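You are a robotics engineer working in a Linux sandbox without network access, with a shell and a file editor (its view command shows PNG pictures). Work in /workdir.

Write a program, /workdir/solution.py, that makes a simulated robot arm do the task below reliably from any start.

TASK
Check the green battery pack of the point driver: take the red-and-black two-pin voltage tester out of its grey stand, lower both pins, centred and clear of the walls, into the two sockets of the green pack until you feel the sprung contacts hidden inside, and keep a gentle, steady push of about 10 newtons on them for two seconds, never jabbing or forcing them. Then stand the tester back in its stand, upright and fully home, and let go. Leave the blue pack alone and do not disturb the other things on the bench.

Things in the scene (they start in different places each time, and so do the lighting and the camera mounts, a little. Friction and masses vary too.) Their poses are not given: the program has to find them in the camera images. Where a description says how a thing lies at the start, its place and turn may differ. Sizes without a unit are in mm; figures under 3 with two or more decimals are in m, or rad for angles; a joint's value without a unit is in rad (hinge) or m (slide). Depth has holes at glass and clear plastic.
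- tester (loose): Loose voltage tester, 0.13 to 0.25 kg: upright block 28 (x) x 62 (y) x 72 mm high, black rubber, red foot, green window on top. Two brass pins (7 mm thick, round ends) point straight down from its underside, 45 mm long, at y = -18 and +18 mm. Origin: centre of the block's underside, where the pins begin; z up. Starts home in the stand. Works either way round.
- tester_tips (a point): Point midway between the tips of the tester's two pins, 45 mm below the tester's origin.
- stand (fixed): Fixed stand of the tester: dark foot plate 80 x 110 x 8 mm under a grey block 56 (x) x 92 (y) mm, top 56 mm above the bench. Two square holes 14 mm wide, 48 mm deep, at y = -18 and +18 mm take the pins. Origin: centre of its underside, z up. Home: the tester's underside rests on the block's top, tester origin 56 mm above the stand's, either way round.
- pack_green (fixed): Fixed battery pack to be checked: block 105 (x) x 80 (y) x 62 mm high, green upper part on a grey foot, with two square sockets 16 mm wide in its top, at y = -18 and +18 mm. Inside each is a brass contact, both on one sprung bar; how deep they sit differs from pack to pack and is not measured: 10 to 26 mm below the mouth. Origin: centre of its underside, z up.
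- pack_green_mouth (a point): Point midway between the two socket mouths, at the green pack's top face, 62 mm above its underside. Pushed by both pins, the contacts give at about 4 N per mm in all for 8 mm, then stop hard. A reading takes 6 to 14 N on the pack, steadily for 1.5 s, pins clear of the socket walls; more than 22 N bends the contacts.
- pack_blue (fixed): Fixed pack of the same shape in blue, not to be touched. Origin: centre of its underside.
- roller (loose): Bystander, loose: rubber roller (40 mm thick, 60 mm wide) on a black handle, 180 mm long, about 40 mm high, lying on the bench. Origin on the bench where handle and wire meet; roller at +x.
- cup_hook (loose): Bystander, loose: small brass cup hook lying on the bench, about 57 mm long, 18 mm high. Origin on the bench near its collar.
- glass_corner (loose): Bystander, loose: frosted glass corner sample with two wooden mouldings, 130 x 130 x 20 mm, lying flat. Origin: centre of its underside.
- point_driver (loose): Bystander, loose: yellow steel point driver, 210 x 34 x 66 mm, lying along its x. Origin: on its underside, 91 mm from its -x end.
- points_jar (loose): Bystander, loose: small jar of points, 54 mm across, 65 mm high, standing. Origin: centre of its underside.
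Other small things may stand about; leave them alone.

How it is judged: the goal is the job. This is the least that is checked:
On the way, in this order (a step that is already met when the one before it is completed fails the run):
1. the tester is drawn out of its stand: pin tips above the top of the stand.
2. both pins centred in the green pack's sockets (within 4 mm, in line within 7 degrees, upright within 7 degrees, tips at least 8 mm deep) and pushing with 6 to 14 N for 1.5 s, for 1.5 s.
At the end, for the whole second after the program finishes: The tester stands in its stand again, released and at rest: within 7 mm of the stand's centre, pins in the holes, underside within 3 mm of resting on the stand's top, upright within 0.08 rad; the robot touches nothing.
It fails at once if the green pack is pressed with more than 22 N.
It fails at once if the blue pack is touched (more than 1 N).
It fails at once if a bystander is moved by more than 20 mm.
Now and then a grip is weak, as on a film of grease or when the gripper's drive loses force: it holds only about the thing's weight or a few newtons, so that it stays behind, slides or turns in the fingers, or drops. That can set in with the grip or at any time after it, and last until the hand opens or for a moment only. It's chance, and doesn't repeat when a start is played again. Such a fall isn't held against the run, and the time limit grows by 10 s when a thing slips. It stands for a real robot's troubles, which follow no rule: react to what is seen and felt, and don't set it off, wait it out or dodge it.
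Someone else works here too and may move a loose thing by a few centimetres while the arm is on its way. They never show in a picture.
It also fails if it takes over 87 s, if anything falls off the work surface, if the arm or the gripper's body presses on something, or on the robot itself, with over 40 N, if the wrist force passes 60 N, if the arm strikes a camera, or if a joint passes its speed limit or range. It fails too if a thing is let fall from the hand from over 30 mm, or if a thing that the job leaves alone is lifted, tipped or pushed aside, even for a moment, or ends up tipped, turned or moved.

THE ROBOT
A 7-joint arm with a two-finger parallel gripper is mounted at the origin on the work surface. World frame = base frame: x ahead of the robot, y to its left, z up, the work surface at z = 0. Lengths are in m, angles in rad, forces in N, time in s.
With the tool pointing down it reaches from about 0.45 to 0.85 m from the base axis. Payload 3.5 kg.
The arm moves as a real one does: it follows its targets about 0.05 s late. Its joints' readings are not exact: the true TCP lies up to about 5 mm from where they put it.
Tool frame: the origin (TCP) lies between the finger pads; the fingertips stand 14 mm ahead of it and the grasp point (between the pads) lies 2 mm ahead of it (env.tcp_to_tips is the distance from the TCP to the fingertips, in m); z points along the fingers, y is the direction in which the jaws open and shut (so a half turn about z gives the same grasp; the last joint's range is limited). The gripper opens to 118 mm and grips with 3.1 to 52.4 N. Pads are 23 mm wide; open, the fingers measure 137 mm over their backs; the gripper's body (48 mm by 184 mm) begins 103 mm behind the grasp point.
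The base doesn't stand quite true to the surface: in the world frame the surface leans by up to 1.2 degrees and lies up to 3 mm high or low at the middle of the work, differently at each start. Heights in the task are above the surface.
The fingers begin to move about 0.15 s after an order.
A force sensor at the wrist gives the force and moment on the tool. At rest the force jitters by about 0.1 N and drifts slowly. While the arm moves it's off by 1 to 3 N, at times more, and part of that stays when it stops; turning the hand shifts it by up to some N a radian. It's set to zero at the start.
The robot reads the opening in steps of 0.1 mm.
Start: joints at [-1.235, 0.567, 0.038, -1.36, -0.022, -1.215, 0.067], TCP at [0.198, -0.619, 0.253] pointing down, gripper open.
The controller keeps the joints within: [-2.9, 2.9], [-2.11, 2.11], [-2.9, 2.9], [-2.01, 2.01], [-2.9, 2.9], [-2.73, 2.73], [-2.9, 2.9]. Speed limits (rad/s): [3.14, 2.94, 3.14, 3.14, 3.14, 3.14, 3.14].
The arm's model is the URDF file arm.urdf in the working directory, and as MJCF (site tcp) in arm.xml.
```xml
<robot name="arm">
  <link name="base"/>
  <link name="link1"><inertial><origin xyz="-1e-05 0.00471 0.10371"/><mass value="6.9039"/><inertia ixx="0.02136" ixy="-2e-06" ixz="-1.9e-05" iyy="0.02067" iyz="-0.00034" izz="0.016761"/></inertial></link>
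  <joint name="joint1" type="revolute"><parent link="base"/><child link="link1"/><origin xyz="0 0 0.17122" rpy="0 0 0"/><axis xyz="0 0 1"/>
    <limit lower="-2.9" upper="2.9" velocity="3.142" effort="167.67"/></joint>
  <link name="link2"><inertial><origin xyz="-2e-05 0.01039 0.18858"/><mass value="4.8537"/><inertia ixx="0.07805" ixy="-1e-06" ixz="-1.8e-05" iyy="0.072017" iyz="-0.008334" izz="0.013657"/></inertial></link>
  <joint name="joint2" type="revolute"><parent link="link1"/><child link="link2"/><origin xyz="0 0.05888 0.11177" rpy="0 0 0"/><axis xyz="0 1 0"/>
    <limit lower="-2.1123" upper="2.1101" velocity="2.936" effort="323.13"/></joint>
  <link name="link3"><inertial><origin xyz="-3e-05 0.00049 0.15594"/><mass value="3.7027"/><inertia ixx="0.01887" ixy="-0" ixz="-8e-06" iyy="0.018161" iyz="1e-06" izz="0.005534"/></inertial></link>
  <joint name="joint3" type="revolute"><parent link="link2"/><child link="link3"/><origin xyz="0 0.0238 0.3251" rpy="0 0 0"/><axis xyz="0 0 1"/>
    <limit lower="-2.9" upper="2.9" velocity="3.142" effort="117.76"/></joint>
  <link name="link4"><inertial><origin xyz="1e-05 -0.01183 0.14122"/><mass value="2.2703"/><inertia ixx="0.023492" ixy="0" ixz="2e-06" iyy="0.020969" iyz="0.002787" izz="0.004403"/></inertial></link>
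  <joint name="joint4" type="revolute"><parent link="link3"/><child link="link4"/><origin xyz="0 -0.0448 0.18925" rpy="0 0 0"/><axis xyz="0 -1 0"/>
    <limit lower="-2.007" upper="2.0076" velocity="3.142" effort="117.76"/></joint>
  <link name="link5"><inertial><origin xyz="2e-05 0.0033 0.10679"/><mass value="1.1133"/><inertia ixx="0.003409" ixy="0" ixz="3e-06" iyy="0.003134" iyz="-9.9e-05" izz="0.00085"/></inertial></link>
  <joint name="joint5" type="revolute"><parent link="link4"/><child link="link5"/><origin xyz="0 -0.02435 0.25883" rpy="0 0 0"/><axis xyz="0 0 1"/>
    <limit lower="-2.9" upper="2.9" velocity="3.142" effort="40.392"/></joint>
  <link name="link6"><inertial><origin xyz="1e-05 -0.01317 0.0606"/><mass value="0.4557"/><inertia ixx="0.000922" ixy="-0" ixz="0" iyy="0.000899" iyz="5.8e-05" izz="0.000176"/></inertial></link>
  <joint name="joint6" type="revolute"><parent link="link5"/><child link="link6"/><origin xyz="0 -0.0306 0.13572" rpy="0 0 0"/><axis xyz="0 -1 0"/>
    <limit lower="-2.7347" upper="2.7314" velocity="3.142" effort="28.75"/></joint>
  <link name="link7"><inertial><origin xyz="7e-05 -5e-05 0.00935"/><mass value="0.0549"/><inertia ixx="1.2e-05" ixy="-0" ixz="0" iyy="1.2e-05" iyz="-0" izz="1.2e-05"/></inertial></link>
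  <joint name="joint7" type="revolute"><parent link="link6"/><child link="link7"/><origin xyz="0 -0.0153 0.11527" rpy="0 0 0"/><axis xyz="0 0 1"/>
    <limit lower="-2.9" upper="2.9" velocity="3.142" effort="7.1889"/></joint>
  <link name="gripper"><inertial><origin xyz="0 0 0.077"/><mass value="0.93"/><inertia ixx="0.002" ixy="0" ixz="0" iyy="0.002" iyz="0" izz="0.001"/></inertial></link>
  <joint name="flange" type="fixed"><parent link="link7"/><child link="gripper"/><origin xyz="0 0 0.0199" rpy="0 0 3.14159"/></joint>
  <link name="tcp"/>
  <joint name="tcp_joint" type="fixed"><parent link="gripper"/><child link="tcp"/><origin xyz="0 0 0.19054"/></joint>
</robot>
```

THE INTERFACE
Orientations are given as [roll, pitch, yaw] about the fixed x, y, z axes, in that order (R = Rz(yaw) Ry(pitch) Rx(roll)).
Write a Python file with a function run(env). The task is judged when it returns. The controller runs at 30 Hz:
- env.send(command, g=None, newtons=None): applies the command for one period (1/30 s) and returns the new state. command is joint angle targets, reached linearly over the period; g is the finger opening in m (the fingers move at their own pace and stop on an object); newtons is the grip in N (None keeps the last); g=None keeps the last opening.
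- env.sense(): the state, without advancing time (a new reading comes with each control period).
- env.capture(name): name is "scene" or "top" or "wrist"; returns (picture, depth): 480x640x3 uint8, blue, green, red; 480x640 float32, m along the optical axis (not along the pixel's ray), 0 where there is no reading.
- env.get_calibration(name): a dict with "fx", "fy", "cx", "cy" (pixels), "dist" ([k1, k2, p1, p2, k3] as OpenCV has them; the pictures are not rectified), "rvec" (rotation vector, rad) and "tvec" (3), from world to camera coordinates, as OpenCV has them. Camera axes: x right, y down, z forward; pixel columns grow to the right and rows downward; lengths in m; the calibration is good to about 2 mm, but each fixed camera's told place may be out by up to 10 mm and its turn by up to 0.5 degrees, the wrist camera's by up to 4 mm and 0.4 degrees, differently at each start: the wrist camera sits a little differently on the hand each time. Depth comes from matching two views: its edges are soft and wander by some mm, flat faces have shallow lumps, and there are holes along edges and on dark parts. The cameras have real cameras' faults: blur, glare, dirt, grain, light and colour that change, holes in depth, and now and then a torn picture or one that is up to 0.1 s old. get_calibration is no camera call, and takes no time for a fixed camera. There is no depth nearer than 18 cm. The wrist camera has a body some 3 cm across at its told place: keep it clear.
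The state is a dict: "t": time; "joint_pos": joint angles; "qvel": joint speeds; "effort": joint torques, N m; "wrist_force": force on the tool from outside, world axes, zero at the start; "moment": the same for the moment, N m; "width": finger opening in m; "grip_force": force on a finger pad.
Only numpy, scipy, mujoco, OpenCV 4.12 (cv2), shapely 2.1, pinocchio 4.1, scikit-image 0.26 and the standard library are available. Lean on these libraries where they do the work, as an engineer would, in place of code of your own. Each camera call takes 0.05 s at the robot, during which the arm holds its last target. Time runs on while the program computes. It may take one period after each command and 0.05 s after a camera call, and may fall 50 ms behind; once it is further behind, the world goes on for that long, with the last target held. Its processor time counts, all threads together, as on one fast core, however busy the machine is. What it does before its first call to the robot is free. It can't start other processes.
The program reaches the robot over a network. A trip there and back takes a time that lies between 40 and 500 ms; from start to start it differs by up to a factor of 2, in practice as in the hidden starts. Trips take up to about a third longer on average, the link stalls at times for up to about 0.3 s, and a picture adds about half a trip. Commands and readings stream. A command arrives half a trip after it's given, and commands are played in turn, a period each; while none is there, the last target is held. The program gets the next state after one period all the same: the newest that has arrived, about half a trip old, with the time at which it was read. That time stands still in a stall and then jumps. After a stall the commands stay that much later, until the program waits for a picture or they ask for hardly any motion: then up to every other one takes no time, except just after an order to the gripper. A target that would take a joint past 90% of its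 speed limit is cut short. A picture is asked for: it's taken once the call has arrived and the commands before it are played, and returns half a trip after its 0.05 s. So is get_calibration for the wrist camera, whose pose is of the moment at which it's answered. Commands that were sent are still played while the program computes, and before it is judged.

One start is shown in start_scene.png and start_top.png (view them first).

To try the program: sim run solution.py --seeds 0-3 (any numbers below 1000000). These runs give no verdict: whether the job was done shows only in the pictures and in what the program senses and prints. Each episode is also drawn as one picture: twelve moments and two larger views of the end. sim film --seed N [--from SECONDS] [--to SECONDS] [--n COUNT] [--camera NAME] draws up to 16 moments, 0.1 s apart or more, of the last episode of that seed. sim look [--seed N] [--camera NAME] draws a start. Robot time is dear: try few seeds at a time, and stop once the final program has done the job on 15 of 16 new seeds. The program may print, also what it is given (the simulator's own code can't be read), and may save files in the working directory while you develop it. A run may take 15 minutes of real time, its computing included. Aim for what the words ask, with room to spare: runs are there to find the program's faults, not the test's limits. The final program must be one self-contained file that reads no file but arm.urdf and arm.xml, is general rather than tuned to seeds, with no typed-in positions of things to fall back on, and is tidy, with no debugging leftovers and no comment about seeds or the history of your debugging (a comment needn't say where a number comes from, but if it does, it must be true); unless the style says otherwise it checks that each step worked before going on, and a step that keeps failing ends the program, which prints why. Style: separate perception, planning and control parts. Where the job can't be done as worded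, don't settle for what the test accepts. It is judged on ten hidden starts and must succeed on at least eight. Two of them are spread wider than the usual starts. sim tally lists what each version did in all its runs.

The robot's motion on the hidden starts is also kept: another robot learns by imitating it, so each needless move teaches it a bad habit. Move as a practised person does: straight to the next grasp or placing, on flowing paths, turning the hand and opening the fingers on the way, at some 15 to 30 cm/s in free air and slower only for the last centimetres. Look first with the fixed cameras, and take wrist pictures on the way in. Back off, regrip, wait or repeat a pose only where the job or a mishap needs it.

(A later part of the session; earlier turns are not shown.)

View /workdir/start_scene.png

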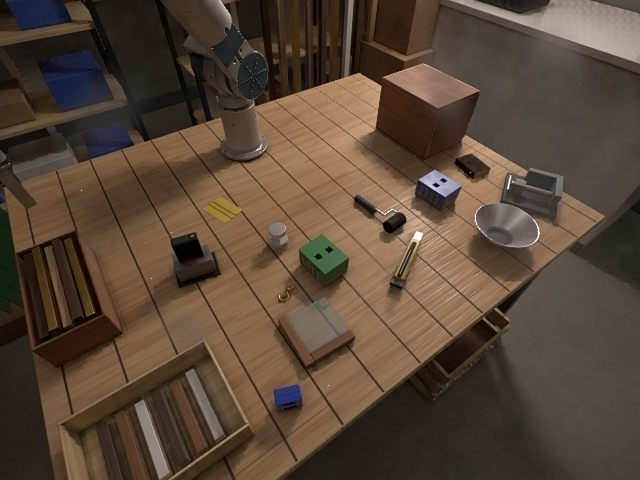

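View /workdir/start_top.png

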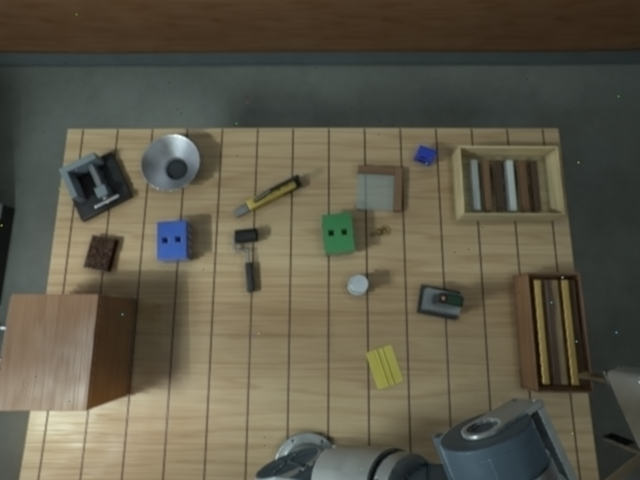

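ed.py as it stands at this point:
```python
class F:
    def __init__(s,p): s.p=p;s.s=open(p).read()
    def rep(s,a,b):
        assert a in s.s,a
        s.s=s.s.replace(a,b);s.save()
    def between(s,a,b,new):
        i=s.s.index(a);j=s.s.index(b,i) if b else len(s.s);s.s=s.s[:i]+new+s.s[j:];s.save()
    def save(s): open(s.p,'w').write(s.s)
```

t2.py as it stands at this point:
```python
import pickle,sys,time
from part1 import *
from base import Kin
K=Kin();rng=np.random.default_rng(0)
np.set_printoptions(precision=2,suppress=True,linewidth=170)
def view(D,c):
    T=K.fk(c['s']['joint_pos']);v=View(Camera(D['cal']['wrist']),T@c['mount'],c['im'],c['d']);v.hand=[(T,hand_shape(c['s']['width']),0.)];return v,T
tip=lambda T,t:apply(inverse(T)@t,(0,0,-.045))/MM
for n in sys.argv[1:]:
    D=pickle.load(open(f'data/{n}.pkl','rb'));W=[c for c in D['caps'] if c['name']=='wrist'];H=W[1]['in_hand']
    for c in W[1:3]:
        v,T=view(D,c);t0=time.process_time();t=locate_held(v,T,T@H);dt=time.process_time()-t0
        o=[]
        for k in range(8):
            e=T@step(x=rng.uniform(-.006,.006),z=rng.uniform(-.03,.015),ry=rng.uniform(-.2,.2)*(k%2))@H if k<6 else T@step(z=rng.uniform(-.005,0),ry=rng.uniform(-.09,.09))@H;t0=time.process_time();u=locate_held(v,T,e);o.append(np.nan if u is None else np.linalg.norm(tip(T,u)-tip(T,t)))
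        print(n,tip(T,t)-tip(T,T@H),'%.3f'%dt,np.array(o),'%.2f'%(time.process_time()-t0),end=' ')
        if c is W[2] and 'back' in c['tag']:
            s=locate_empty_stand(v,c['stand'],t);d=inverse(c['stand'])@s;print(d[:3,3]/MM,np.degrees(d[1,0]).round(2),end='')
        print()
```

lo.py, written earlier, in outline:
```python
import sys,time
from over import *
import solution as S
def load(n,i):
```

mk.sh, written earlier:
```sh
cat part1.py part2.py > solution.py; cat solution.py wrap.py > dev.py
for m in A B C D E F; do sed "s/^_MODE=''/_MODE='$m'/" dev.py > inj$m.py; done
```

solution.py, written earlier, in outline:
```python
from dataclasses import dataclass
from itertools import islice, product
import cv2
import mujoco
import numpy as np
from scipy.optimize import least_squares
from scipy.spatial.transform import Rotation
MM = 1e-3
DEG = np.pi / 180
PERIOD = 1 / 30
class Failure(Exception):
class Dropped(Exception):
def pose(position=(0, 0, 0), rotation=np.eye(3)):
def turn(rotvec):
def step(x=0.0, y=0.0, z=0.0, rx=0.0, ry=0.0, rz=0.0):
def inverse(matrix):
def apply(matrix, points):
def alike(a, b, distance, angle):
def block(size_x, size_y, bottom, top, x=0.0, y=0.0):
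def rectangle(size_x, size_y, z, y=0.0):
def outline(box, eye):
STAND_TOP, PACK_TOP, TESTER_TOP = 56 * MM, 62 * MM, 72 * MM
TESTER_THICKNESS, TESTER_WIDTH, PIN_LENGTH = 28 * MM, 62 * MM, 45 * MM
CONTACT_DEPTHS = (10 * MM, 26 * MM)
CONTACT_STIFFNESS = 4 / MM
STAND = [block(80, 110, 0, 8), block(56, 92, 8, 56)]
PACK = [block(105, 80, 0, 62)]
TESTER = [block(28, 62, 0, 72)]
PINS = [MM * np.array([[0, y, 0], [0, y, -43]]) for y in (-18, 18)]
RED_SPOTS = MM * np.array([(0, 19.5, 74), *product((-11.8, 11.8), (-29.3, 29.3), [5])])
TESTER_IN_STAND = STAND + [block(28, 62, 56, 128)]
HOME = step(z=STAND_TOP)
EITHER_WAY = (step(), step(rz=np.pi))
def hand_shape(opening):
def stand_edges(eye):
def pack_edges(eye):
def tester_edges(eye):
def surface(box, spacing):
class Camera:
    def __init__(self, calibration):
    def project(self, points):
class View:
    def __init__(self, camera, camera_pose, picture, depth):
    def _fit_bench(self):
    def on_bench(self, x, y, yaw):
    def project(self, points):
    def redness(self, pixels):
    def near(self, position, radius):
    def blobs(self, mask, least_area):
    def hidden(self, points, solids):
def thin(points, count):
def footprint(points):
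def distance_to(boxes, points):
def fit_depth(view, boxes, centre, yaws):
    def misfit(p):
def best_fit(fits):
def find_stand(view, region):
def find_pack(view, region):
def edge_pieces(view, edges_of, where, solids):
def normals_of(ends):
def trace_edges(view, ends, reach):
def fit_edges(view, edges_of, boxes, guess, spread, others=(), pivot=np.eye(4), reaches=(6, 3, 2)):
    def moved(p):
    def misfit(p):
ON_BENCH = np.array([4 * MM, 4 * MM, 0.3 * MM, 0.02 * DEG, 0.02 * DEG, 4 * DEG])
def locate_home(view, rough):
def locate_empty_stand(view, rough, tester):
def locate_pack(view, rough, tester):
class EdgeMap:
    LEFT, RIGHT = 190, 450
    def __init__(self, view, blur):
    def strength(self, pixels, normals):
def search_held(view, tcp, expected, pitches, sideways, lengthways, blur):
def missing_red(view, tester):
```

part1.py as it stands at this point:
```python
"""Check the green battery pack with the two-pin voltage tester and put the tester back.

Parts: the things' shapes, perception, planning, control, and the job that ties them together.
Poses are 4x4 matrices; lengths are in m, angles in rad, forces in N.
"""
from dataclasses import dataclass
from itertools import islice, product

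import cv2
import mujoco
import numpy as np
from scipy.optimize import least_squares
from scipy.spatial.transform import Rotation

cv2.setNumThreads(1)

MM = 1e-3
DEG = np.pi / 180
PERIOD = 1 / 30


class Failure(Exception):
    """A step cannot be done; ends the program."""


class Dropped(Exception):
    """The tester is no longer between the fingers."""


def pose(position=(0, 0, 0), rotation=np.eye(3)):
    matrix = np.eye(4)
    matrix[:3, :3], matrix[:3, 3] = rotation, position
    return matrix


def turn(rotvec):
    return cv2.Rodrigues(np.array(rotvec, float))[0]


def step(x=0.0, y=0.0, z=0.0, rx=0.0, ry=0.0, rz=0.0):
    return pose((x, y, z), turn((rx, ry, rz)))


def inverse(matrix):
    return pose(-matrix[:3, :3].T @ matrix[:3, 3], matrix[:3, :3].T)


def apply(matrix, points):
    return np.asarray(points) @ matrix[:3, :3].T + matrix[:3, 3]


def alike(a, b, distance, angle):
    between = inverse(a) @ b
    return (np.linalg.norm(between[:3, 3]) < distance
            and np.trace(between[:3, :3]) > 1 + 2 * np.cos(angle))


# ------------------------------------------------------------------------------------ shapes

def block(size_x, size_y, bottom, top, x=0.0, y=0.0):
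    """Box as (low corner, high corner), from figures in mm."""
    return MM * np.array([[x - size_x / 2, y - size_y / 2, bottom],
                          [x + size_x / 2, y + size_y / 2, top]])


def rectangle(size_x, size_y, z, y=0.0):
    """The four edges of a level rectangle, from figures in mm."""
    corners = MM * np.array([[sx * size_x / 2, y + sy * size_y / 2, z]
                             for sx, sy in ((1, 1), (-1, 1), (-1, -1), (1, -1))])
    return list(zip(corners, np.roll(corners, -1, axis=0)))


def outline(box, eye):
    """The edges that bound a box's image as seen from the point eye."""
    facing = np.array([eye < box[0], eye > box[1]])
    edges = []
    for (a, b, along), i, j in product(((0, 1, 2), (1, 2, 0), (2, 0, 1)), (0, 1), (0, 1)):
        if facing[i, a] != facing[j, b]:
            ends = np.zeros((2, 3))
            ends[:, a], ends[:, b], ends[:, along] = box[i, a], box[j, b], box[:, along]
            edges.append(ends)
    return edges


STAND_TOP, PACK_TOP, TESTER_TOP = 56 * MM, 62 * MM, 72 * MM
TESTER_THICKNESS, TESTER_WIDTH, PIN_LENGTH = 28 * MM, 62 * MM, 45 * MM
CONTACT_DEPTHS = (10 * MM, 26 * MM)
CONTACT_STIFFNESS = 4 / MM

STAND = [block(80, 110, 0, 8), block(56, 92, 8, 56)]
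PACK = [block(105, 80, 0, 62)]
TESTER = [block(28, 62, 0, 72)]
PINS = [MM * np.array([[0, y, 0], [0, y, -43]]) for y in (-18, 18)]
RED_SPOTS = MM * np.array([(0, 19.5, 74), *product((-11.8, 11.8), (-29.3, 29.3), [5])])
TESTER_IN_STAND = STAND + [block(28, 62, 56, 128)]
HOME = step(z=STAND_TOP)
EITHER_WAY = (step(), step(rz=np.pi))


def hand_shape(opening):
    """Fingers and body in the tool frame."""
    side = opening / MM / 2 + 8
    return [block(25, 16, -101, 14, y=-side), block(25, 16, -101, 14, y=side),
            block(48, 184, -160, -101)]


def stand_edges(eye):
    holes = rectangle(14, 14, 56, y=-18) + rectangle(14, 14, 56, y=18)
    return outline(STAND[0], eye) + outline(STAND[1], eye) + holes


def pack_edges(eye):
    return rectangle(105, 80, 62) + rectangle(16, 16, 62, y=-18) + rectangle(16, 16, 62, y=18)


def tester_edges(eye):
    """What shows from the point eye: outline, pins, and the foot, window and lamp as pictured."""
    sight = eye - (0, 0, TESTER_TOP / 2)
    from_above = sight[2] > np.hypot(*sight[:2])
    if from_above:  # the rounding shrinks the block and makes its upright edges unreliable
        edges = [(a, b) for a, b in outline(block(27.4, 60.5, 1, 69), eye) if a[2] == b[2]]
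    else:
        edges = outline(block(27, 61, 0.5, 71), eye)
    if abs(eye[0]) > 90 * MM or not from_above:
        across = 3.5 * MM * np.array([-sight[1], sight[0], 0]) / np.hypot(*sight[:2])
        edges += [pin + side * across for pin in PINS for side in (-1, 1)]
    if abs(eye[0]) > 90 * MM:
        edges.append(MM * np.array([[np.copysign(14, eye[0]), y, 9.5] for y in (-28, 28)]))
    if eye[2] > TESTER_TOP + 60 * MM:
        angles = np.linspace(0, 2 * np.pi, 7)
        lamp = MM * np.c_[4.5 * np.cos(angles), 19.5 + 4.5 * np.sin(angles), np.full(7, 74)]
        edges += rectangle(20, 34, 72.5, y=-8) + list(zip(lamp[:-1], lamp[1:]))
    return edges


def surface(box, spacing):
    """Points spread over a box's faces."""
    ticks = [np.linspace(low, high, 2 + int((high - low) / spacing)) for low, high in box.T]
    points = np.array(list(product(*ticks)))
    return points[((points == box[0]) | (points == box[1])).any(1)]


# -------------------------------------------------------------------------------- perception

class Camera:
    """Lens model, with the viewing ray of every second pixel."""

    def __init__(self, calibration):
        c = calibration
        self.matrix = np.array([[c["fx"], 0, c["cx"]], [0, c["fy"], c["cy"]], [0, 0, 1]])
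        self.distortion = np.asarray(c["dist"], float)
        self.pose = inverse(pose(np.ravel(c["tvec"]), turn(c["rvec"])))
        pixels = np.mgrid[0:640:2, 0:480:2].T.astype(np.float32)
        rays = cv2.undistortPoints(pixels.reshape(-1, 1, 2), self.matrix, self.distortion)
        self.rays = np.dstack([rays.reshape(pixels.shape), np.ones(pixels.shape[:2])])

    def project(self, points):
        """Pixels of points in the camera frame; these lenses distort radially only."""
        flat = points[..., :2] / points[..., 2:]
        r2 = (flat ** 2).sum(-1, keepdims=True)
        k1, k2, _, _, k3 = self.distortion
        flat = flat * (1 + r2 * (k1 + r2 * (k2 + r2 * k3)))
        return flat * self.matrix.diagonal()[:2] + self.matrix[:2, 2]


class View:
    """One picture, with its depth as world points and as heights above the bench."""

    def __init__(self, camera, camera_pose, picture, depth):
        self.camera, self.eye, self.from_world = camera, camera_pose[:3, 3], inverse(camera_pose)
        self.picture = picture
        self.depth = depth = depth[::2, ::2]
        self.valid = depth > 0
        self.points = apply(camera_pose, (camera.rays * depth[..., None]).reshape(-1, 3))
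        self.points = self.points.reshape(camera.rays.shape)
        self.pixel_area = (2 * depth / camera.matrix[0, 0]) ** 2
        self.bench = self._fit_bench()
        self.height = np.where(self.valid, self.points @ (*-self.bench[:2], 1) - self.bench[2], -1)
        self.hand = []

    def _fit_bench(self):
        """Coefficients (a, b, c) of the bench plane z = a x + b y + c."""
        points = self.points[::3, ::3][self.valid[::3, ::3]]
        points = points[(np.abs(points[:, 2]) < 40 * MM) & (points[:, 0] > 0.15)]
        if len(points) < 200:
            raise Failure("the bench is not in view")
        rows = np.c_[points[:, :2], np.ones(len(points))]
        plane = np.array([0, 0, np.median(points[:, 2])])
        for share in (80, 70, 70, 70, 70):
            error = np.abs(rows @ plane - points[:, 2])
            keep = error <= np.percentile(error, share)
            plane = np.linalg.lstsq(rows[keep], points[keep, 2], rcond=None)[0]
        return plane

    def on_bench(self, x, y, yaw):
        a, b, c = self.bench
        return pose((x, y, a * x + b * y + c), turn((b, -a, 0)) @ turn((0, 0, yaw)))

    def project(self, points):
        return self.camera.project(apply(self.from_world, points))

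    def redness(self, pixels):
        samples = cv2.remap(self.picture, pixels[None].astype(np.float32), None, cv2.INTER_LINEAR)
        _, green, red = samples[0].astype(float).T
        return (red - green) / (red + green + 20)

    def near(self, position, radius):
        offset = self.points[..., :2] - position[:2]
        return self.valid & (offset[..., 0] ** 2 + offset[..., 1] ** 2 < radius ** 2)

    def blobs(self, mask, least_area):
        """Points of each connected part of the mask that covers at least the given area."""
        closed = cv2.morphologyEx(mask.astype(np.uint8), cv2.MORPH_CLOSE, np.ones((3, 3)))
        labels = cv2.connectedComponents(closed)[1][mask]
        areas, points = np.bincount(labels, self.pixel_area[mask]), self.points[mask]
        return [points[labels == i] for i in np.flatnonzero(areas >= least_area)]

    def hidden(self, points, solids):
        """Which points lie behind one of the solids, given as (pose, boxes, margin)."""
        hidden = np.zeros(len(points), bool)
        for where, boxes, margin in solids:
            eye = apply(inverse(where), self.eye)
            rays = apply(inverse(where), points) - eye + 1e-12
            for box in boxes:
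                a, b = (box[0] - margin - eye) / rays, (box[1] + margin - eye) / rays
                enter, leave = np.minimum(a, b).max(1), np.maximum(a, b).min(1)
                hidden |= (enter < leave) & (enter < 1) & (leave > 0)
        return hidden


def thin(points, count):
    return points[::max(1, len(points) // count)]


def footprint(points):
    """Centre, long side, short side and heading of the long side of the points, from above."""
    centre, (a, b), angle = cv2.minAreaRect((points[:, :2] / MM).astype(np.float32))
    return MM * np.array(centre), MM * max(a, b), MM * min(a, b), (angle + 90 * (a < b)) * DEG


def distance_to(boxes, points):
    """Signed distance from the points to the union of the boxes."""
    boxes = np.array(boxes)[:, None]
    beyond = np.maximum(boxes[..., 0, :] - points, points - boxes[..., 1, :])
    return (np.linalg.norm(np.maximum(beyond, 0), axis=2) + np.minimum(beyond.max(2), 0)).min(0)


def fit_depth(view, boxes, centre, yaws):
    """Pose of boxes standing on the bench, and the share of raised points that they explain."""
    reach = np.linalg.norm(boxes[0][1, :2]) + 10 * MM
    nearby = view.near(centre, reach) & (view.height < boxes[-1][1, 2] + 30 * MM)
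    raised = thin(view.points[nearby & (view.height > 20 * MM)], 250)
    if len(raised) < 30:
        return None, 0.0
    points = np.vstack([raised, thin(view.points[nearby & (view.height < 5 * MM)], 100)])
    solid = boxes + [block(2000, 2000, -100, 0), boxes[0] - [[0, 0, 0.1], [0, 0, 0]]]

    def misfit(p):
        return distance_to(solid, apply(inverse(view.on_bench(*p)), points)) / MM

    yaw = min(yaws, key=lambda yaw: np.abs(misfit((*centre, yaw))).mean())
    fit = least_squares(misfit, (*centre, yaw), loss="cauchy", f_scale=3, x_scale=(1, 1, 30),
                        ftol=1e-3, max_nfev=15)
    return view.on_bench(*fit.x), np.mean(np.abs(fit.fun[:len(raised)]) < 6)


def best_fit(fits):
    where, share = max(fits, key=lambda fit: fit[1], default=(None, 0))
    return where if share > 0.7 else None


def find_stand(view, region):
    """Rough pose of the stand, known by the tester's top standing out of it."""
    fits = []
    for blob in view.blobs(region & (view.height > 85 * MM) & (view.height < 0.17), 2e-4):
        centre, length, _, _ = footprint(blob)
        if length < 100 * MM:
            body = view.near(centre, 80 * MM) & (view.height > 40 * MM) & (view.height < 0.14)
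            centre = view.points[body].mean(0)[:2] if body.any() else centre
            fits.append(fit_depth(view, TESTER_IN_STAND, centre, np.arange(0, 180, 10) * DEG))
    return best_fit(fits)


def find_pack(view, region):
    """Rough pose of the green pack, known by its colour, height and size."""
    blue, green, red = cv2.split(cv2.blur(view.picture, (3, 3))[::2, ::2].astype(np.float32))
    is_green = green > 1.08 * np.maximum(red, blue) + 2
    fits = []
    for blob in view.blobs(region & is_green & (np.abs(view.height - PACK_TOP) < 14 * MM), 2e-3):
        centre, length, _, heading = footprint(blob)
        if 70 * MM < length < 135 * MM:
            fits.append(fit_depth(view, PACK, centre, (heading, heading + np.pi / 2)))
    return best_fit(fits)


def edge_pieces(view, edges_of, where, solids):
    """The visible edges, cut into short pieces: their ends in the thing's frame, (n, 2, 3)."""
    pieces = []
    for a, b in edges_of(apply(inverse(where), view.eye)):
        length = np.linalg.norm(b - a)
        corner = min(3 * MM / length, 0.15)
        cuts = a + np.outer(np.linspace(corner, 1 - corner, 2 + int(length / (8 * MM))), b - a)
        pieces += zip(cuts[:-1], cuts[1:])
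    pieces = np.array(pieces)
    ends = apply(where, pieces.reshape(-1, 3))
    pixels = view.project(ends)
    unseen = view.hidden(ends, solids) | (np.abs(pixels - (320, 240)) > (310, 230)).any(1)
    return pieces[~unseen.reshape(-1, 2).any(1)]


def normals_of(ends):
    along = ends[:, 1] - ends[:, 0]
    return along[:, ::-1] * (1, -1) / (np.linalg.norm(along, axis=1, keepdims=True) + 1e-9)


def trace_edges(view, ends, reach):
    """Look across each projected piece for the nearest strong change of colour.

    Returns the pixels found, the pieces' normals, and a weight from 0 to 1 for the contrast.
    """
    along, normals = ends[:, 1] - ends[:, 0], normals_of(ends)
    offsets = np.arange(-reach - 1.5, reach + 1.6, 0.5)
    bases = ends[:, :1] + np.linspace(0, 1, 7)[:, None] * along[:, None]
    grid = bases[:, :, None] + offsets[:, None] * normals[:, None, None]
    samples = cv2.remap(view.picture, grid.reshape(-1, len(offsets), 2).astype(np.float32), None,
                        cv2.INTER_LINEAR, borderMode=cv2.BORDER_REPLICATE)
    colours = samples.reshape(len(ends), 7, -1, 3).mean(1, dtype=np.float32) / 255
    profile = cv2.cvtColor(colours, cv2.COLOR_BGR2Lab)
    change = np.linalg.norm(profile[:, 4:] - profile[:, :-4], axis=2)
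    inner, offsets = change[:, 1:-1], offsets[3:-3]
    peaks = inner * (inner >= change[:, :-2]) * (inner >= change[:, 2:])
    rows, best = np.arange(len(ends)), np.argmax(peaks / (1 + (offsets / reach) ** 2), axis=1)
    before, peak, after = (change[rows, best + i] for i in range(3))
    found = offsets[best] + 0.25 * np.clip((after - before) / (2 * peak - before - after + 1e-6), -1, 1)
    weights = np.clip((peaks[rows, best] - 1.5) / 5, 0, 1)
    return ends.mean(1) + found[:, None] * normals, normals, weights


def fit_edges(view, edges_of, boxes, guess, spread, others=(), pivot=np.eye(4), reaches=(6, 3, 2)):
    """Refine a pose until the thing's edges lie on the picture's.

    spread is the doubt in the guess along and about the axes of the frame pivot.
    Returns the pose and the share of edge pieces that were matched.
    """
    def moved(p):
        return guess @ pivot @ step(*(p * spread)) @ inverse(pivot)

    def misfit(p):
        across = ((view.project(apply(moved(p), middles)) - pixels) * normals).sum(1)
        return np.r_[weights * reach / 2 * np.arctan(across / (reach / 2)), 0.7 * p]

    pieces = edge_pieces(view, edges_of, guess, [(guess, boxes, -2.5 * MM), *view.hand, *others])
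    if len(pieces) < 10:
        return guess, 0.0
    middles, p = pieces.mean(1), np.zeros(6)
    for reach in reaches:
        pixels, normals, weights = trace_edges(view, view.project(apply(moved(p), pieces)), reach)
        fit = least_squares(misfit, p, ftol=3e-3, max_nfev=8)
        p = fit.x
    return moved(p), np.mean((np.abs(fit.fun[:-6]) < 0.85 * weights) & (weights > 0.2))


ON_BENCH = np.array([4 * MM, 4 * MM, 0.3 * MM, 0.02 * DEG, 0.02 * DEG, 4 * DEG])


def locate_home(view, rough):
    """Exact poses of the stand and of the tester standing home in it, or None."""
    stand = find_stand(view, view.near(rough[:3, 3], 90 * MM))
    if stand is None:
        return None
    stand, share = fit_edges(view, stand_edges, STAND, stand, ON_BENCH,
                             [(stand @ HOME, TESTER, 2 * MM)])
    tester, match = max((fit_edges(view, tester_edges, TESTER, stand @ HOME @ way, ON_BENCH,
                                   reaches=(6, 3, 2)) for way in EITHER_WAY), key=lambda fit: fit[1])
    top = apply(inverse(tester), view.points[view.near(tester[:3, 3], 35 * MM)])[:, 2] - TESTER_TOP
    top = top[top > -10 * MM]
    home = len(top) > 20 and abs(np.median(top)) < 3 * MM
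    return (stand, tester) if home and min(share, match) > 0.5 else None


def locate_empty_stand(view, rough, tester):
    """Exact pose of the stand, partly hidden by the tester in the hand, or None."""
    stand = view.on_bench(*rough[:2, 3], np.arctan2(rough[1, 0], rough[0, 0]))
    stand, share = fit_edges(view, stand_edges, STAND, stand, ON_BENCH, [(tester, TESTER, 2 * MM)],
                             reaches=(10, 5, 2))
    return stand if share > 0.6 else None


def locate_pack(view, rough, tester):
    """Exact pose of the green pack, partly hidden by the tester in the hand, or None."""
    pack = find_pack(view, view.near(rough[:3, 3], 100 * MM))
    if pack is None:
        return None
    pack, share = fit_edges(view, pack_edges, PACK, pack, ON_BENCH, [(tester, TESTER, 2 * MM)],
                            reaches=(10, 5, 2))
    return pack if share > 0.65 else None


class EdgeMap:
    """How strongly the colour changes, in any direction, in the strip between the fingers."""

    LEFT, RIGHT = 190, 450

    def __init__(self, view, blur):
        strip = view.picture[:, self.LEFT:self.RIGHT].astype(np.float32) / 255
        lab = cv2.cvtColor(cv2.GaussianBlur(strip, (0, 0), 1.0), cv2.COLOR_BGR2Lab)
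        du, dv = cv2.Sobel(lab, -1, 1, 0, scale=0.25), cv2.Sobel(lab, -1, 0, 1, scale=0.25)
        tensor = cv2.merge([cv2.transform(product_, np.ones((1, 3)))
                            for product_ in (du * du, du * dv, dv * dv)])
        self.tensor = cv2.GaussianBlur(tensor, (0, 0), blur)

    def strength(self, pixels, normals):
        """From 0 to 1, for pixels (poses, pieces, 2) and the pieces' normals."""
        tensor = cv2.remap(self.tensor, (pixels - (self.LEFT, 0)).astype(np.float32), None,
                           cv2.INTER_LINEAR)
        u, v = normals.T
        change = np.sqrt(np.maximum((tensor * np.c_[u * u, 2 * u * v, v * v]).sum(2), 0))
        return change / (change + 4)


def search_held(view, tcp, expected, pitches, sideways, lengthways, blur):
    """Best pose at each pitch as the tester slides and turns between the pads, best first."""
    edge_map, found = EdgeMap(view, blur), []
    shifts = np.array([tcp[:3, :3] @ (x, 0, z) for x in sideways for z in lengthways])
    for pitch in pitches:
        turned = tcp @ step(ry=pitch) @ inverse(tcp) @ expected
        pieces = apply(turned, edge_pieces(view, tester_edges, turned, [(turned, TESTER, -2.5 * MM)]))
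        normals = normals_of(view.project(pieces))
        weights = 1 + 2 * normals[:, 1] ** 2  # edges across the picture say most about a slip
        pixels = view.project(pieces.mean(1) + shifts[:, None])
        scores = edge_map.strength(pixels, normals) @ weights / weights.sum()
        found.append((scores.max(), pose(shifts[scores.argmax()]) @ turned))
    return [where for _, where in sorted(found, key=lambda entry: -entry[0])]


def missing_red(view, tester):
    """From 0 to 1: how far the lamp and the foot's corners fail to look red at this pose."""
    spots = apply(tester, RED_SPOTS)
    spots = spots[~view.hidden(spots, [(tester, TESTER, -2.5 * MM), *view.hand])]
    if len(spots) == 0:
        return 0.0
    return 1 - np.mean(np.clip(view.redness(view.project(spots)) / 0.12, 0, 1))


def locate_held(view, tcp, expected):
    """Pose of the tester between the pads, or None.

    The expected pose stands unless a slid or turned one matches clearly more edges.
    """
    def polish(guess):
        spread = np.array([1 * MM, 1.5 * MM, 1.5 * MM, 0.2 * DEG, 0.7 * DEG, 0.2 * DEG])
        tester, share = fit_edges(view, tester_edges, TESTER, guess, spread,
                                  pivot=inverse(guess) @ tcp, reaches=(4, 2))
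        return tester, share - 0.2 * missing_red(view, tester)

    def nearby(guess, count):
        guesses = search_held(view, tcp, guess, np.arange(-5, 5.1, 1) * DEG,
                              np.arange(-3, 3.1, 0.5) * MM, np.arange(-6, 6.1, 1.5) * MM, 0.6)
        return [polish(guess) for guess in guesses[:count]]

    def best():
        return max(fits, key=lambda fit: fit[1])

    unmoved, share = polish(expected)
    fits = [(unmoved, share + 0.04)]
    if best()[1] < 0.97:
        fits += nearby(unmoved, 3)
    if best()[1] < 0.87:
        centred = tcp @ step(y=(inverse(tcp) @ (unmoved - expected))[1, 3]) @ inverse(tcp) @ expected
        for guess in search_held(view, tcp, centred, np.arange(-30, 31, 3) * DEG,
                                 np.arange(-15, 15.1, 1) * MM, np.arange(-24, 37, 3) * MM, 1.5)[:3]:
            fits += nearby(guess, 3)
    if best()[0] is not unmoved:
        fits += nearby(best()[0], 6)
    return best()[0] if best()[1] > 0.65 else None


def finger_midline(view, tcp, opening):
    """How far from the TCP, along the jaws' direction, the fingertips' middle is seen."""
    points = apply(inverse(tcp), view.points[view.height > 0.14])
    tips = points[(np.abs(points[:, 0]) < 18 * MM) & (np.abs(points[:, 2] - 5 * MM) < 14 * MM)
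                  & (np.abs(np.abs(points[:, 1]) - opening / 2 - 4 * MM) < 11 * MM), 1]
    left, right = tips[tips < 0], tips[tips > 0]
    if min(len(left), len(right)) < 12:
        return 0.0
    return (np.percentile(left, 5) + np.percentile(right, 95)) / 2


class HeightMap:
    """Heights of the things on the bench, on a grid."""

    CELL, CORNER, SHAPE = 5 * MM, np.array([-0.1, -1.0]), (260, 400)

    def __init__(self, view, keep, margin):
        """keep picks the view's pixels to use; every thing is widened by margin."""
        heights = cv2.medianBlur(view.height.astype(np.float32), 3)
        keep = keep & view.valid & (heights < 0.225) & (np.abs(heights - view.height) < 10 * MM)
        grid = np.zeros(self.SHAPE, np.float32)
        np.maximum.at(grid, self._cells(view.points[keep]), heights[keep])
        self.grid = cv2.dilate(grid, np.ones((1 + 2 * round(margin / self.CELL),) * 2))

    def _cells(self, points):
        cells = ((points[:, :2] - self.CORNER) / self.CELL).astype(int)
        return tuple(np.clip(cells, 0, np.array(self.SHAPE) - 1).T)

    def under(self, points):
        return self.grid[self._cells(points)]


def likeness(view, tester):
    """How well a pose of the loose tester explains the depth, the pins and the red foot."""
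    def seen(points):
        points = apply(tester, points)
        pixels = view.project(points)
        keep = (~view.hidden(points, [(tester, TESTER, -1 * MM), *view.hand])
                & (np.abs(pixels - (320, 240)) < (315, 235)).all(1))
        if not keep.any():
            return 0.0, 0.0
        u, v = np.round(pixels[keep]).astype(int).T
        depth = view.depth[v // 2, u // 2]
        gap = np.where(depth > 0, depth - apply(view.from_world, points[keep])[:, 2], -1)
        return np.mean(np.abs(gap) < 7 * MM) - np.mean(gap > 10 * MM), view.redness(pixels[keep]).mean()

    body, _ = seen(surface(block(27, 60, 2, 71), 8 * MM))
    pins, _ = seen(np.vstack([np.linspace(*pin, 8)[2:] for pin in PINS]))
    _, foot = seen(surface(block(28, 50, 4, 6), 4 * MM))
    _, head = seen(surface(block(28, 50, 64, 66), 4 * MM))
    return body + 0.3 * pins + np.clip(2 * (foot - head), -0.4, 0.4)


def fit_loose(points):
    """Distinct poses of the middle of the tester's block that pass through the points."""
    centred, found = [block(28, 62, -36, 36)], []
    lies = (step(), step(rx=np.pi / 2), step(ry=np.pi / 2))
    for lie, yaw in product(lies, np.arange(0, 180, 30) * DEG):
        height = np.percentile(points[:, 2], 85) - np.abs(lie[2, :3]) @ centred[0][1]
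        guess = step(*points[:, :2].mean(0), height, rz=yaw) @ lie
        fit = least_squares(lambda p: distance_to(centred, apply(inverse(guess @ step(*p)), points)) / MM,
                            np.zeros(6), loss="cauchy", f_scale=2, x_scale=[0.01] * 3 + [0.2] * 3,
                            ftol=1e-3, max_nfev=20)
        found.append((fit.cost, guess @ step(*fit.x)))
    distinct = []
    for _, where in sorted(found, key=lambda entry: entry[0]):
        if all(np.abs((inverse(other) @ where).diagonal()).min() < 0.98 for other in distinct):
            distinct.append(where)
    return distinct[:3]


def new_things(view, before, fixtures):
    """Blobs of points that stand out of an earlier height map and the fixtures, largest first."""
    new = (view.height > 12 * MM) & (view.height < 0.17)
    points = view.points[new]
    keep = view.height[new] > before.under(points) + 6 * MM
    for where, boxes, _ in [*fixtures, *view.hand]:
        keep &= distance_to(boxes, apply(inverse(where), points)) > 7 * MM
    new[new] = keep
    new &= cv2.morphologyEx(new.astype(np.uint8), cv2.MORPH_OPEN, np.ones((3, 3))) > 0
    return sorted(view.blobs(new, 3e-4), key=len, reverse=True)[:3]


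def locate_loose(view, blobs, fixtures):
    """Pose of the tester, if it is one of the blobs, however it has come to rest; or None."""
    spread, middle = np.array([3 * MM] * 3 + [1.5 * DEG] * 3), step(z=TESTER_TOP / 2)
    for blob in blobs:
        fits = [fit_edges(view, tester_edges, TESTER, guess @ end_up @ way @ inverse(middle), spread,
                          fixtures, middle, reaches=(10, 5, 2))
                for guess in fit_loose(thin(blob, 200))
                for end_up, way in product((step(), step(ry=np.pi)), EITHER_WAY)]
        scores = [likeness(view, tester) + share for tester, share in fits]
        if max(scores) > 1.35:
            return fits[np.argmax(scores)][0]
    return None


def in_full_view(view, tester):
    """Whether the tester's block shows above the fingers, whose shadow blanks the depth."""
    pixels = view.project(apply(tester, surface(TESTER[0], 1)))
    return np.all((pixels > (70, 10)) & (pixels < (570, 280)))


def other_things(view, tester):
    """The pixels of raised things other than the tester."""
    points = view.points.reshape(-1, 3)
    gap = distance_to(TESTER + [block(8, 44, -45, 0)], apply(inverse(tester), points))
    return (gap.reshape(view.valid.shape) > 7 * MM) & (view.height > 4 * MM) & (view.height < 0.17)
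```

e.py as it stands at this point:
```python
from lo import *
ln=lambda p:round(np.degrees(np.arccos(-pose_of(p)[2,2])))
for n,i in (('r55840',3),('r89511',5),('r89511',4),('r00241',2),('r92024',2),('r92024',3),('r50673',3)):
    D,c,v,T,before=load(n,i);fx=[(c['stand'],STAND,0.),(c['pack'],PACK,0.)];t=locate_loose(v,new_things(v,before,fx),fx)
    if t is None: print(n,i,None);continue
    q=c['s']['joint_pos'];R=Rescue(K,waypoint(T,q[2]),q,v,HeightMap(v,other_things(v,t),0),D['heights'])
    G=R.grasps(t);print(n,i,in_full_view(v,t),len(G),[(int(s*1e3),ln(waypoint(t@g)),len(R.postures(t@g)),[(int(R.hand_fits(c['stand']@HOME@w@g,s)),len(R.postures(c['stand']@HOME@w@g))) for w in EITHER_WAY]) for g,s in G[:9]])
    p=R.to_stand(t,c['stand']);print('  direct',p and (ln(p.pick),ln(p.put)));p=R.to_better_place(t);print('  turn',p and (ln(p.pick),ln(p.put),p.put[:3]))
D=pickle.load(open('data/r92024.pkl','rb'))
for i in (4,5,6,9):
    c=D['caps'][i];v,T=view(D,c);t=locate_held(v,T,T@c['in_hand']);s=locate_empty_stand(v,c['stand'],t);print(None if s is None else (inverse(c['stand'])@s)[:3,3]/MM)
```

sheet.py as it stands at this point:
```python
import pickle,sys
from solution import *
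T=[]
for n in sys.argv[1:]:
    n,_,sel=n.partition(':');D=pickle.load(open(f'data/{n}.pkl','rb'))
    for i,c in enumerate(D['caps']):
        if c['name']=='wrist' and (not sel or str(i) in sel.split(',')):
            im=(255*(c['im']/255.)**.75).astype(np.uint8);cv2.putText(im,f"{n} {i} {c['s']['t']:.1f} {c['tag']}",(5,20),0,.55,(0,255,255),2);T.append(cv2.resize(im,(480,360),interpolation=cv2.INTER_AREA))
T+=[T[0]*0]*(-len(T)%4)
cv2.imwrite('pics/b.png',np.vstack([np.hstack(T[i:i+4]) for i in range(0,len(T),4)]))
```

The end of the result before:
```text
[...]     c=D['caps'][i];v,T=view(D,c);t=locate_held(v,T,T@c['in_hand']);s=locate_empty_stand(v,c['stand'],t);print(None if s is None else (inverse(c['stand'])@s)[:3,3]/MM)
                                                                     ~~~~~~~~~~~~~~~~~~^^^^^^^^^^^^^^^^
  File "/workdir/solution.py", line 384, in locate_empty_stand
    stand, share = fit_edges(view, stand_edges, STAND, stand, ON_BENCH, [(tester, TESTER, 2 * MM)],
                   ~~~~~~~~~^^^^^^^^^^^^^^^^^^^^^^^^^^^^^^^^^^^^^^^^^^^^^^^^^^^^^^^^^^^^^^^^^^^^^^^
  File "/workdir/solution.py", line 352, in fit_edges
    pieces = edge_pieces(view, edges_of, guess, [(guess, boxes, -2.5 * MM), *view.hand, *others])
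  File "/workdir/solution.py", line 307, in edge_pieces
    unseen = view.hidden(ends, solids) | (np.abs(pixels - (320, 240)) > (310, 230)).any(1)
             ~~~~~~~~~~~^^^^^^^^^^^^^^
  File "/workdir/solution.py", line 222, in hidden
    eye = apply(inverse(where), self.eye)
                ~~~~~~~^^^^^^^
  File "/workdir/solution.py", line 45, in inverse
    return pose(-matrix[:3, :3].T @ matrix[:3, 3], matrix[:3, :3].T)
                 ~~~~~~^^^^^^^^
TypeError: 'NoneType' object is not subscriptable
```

```bash
cd /workdir; python - <<'E'
from ed import F
f=F('part1.py')
f.between("    sight = eye - (0, 0, TESTER_TOP / 2)","        across = 3.5","""    radius, middle, edges = 5.5 * MM, np.array([0, 0, TESTER_TOP / 2]), []
    sight = eye - middle
    from_above = sight[2] > np.hypot(*sight[:2]) and abs(eye[0]) < 50 * MM
    for a, b in outline(TESTER[0] + [[radius], [-radius]], eye):  # the block's edges are rounded
        outward = np.cross(b - a, eye - a)
        outward *= radius * np.sign(outward @ (a - middle)) / np.linalg.norm(outward)
        longer = 3 * MM * (b - a) / np.linalg.norm(b - a)
        if a[2] == b[2] or not from_above:  # seen end on, the upright edges glint
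            edges.append((a + outward - longer, b + outward + longer))
    if not from_above:
""")
f.rep("    if abs(eye[0]) > 90 * MM:\n","    if abs(eye[0]) > 50 * MM:\n")
E
sh mk.sh; export OMP_NUM_THREADS=1; python t2.py r92610 r75443 r00622 r64891 r61966; cat > e.py <<'E'
from lo import *
import solution as S
D,c,v,T,before=load('r55840',3);fx=[(c['stand'],STAND,0.),(c['pack'],PACK,0.)];t=locate_loose(v,new_things(v,before,fx),fx)
q=c['s']['joint_pos'];R=Rescue(K,waypoint(T,q[2]),q,v,HeightMap(v,other_things(v,t),0),D['heights'])
def follows(path,joints):
    for k,point in enumerate(path[::2]):
        before, joints = joints, K.solve(point, joints, rounds=4)
        if not K.has_room(joints) or np.abs(joints - before).max() > 2.4 * 2 * PERIOD: print(k*2,len(path),point,before,joints);return False
    return True
K.follows=follows;print(R.to_stand(t,c['stand']))
D,c,v,T,before=load('r89511',5);fx=[(c['stand'],STAND,0.),(c['pack'],PACK,0.)];B=new_things(v,before,fx);print([(len(b),footprint(b)) for b in B])
for g in fit_loose(thin(B[0],200)):
  for e in (step(),step(ry=np.pi)):
    t,s=fit_edges(v,tester_edges,TESTER,g@e@step(z=-.036),np.array([3*MM]*3+[1.5*DEG]*3),fx,step(z=.036),reaches=(10,5,2));print(t[:3,3],t[:3,2],t[:3,0],s,likeness(v,t))
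D=pickle.load(open('data/r92024.pkl','rb'));ims=[]
for i in (4,5,6,9):
    c=D['caps'][i];v,T=view(D,c);t=locate_held(v,T,T@c['in_hand']);e=T@c['in_hand']
    print(t is None or apply(inverse(e)@t,(0,0,-.045))/MM);t=e if t is None else t;s=locate_empty_stand(v,c['stand'],t);print(None if s is None else (inverse(c['stand'])@s)[:3,3]/MM)
    im=cv2.resize((255*(c['im'][110:450,190:450]/255.)**.7).astype(np.uint8),None,fx=1.8,fy=1.8,interpolation=cv2.INTER_CUBIC);draw(im,v,tester_edges,t,TESTER);draw(im,v,stand_edges,c['stand'] if s is None else s,STAND,[(t,TESTER,.002)],(255,0,255));ims.append(im)
cv2.imwrite('pics/b.png',np.hstack(ims))
E
python e.py
```

View /workdir/pics/b.png

```text
r92610 [-1.22 -0.15  1.9 ] 0.139 [0.21 1.05 0.9  1.09 0.26 1.13 1.03 1.14] 0.18 
r92610 [-1.42 -0.07  1.43] 0.072 [0.33 1.6  0.37 1.52 1.62 1.38 0.57 0.5 ] 0.08 [ 0.01 -0.16 -0.18] -0.06
r75443 [-0.12 -0.82  0.79] 0.013 [0.19 0.12 0.28 0.19 0.96 0.2  0.02 0.18] 0.19 
r75443 [-0.1  -0.82  0.17] 0.012 [0.26 0.22 0.08 0.23 0.32 0.38 0.13 0.22] 0.19 [0.37 0.2  0.4 ] -0.15
r00622 [ 0.83 -0.17 -1.42] 0.013 [0.21 0.4  0.26 0.37 0.29 0.23 0.38 0.72] 0.02 
r00622 [ 0.62 -0.16 -1.61] 0.014 [0.43 0.63 0.65 0.67 0.95 0.39 0.62 0.44] 0.01 [-0.62  0.5   1.36] -0.1
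r64891 [ 0.49 -0.07  0.33] 0.010 [0.64 0.27 0.2  0.2  0.22 0.66 0.76 0.1 ] 0.57 
r64891 [ 0.51 -0.06  0.05] 0.011 [0.6  0.26 0.51 0.4  1.67 0.14 0.33 0.23] 0.21 [-0.12 -0.02  0.3 ] -0.32
r61966 [-0.17 -0.74  0.51] 0.011 [0.4  0.24 0.1  0.11 0.07 1.25 0.83 0.15] 0.19 
r61966 [-0.45 -0.63 -1.65] 0.175 [0.05 0.16 0.67 0.12 0.28 0.29 0.32 0.12] 0.18 [-0.1   0.18  0.11] -0.16
30 190 [ 0.48  0.1   0.2  -0.18 -0.16 -0.   -0.78] [ 0.86  0.51 -0.72 -1.85  0.37 -0.8   0.25] [ 0.88  0.53 -0.78 -1.86  0.44 -0.78  0.08]
28 194 [ 0.48  0.11  0.2  -0.27 -0.15  0.   -0.82] [ 0.88  0.53 -0.75 -1.82  0.38 -0.83  0.33] [ 0.91  0.56 -0.82 -1.83  0.46 -0.82  0.16]
30 185 [ 0.48  0.1   0.2  -0.18 -0.16 -0.   -0.78] [ 0.86  0.51 -0.72 -1.85  0.37 -0.8   0.25] [ 0.88  0.53 -0.78 -1.86  0.44 -0.78  0.08]
28 185 [ 0.48  0.11  0.2  -0.27 -0.15  0.   -0.82] [ 0.88  0.53 -0.75 -1.82  0.38 -0.83  0.33] [ 0.91  0.56 -0.82 -1.83  0.46 -0.82  0.16]
30 204 [ 0.48  0.1   0.2  -0.18 -0.16 -0.   -0.78] [ 0.86  0.51 -0.72 -1.85  0.37 -0.8   0.25] [ 0.88  0.53 -0.78 -1.86  0.44 -0.78  0.08]
28 207 [ 0.48  0.11  0.2  -0.27 -0.15  0.   -0.82] [ 0.88  0.53 -0.75 -1.82  0.38 -0.83  0.33] [ 0.91  0.56 -0.82 -1.83  0.46 -0.82  0.16]
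30 185 [ 0.48  0.1   0.2  -0.18 -0.16 -0.   -0.78] [ 0.86  0.51 -0.72 -1.85  0.37 -0.8   0.25] [ 0.88  0.53 -0.78 -1.86  0.44 -0.78  0.08]
28 185 [ 0.48  0.11  0.2  -0.27 -0.15  0.   -0.82] [ 0.88  0.53 -0.75 -1.82  0.38 -0.83  0.33] [ 0.91  0.56 -0.82 -1.83  0.46 -0.82  0.16]
14 195 [ 0.49  0.13  0.21 -1.17  0.16  0.2  -0.41] [ 0.49  0.37 -0.33 -1.85  0.36 -0.84  1.17] [ 0.5   0.38 -0.41 -1.86  0.49 -0.83  1.  ]
16 198 [ 0.49  0.12  0.21 -1.16  0.17  0.22 -0.5 ] [ 0.52  0.39 -0.41 -1.85  0.45 -0.84  1.06] [ 0.53  0.41 -0.5  -1.86  0.58 -0.85  0.9 ]
14 196 [ 0.49  0.13  0.21 -1.17  0.16  0.2  -0.41] [ 0.49  0.37 -0.33 -1.85  0.36 -0.84  1.17] [ 0.5   0.38 -0.41 -1.86  0.49 -0.83  1.  ]
16 199 [ 0.49  0.12  0.21 -1.16  0.17  0.22 -0.5 ] [ 0.52  0.39 -0.41 -1.85  0.45 -0.84  1.06] [ 0.53  0.41 -0.5  -1.86  0.58 -0.85  0.9 ]
14 196 [ 0.49  0.13  0.21 -1.17  0.16  0.2  -0.41] [ 0.49  0.37 -0.33 -1.85  0.36 -0.84  1.17] [ 0.5   0.38 -0.41 -1.86  0.49 -0.83  1.  ]
16 199 [ 0.49  0.12  0.21 -1.16  0.17  0.22 -0.5 ] [ 0.52  0.39 -0.41 -1.85  0.45 -0.84  1.06] [ 0.53  0.41 -0.5  -1.86  0.58 -0.85  0.9 ]
14 213 [ 0.49  0.13  0.21 -1.17  0.16  0.2  -0.41] [ 0.49  0.37 -0.33 -1.85  0.36 -0.84  1.17] [ 0.5   0.38 -0.41 -1.86  0.49 -0.83  1.  ]
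16 215 [ 0.49  0.12  0.21 -1.16  0.17  0.22 -0.5 ] [ 0.52  0.39 -0.41 -1.85  0.45 -0.84  1.06] [ 0.53  0.41 -0.5  -1.86  0.58 -0.85  0.9 ]
8 188 [ 0.49  0.15  0.22 -1.21  0.11  0.12 -0.11] [ 0.39  0.35 -0.06 -1.8   0.1  -0.93  1.53] [ 0.37  0.33 -0.11 -1.84  0.2  -0.87  1.36]
8 190 [ 0.49  0.15  0.22 -1.22  0.1   0.11 -0.15] [ 0.41  0.35 -0.08 -1.79  0.1  -0.94  1.53] [ 0.41  0.35 -0.15 -1.83  0.21 -0.88  1.36]
12 199 [ 0.49  0.14  0.22 -1.19  0.14  0.15 -0.33] [ 0.47  0.36 -0.24 -1.82  0.26 -0.89  1.31] [ 0.48  0.37 -0.33 -1.83  0.38 -0.86  1.15]
8 188 [ 0.49  0.15  0.22 -1.21  0.11  0.12 -0.11] [ 0.39  0.35 -0.06 -1.8   0.1  -0.93  1.53] [ 0.37  0.33 -0.11 -1.84  0.2  -0.87  1.36]
8 190 [ 0.49  0.15  0.22 -1.22  0.1   0.11 -0.15] [ 0.41  0.35 -0.08 -1.79  0.1  -0.94  1.53] [ 0.41  0.35 -0.15 -1.83  0.21 -0.88  1.36]
12 199 [ 0.49  0.14  0.22 -1.19  0.14  0.15 -0.33] [ 0.47  0.36 -0.24 -1.82  0.26 -0.89  1.31] [ 0.48  0.37 -0.33 -1.83  0.38 -0.86  1.15]
8 188 [ 0.49  0.15  0.22 -1.21  0.11  0.12 -0.11] [ 0.39  0.35 -0.06 -1.8   0.1  -0.93  1.53] [ 0.37  0.33 -0.11 -1.84  0.2  -0.87  1.36]
8 190 [ 0.49  0.15  0.22 -1.22  0.1   0.11 -0.15] [ 0.41  0.35 -0.08 -1.79  0.1  -0.94  1.53] [ 0.41  0.35 -0.15 -1.83  0.21 -0.88  1.36]
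12 199 [ 0.49  0.14  0.22 -1.19  0.14  0.15 -0.33] [ 0.47  0.36 -0.24 -1.82  0.26 -0.89  1.31] [ 0.48  0.37 -0.33 -1.83  0.38 -0.86  1.15]
8 203 [ 0.49  0.15  0.22 -1.21  0.11  0.12 -0.11] [ 0.39  0.35 -0.06 -1.8   0.1  -0.93  1.53] [ 0.37  0.33 -0.11 -1.84  0.2  -0.87  1.36]
8 205 [ 0.49  0.15  0.22 -1.22  0.1   0.11 -0.15] [ 0.41  0.35 -0.08 -1.79  0.1  -0.94  1.53] [ 0.41  0.35 -0.15 -1.83  0.21 -0.88  1.36]
12 214 [ 0.49  0.14  0.22 -1.19  0.14  0.15 -0.33] [ 0.47  0.36 -0.24 -1.82  0.26 -0.89  1.31] [ 0.48  0.37 -0.33 -1.83  0.38 -0.86  1.15]
None
[(793, (array([0.58, 0.27]), 0.11729739379882813, 0.027686851501464844, 2.39460133443195)), (289, (array([0.77, 0.35]), 0.12051156616210938, 0.031180572509765626, 2.181395515200013)), (182, (array([0.56, 0.14]), 0.04811216735839844, 0.020576860427856447, 0.1757014869962461))]
[0.59 0.23 0.05] [-0.1   0.99 -0.02] [ 0.01 -0.02 -1.  ] 0.2 -0.4655266175769452
[0.59 0.3  0.04] [ 0.07 -1.    0.01] [-0.02  0.01  1.  ] 0.17142857142857143 -0.5042509908109356
[0.55 0.26 0.04] [ 1.   -0.02  0.01] [ 0.01 -0.01 -1.  ] 0.28846153846153844 -0.3970363174837129
[0.62 0.26 0.04] [-1.    0.02  0.  ] [0.   0.01 1.  ] 0.265625 -0.08142990531999114
[0.57 0.28 0.03] [ 0.73 -0.69  0.02] [0.69 0.73 0.02] 0.9354838709677419 0.44735117466012697
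[0.62 0.23 0.03] [-0.73  0.69 -0.03] [-0.69 -0.73 -0.01] 0.578125 -0.09506077438811994
True
[-1.61 -1.14  2.34]
True
[-1.06 -1.17  1.65]
True
[-0.88 -1.69  1.91]
[  0.    -0.28 -44.91]
[-0.68 -0.77  0.58]
```

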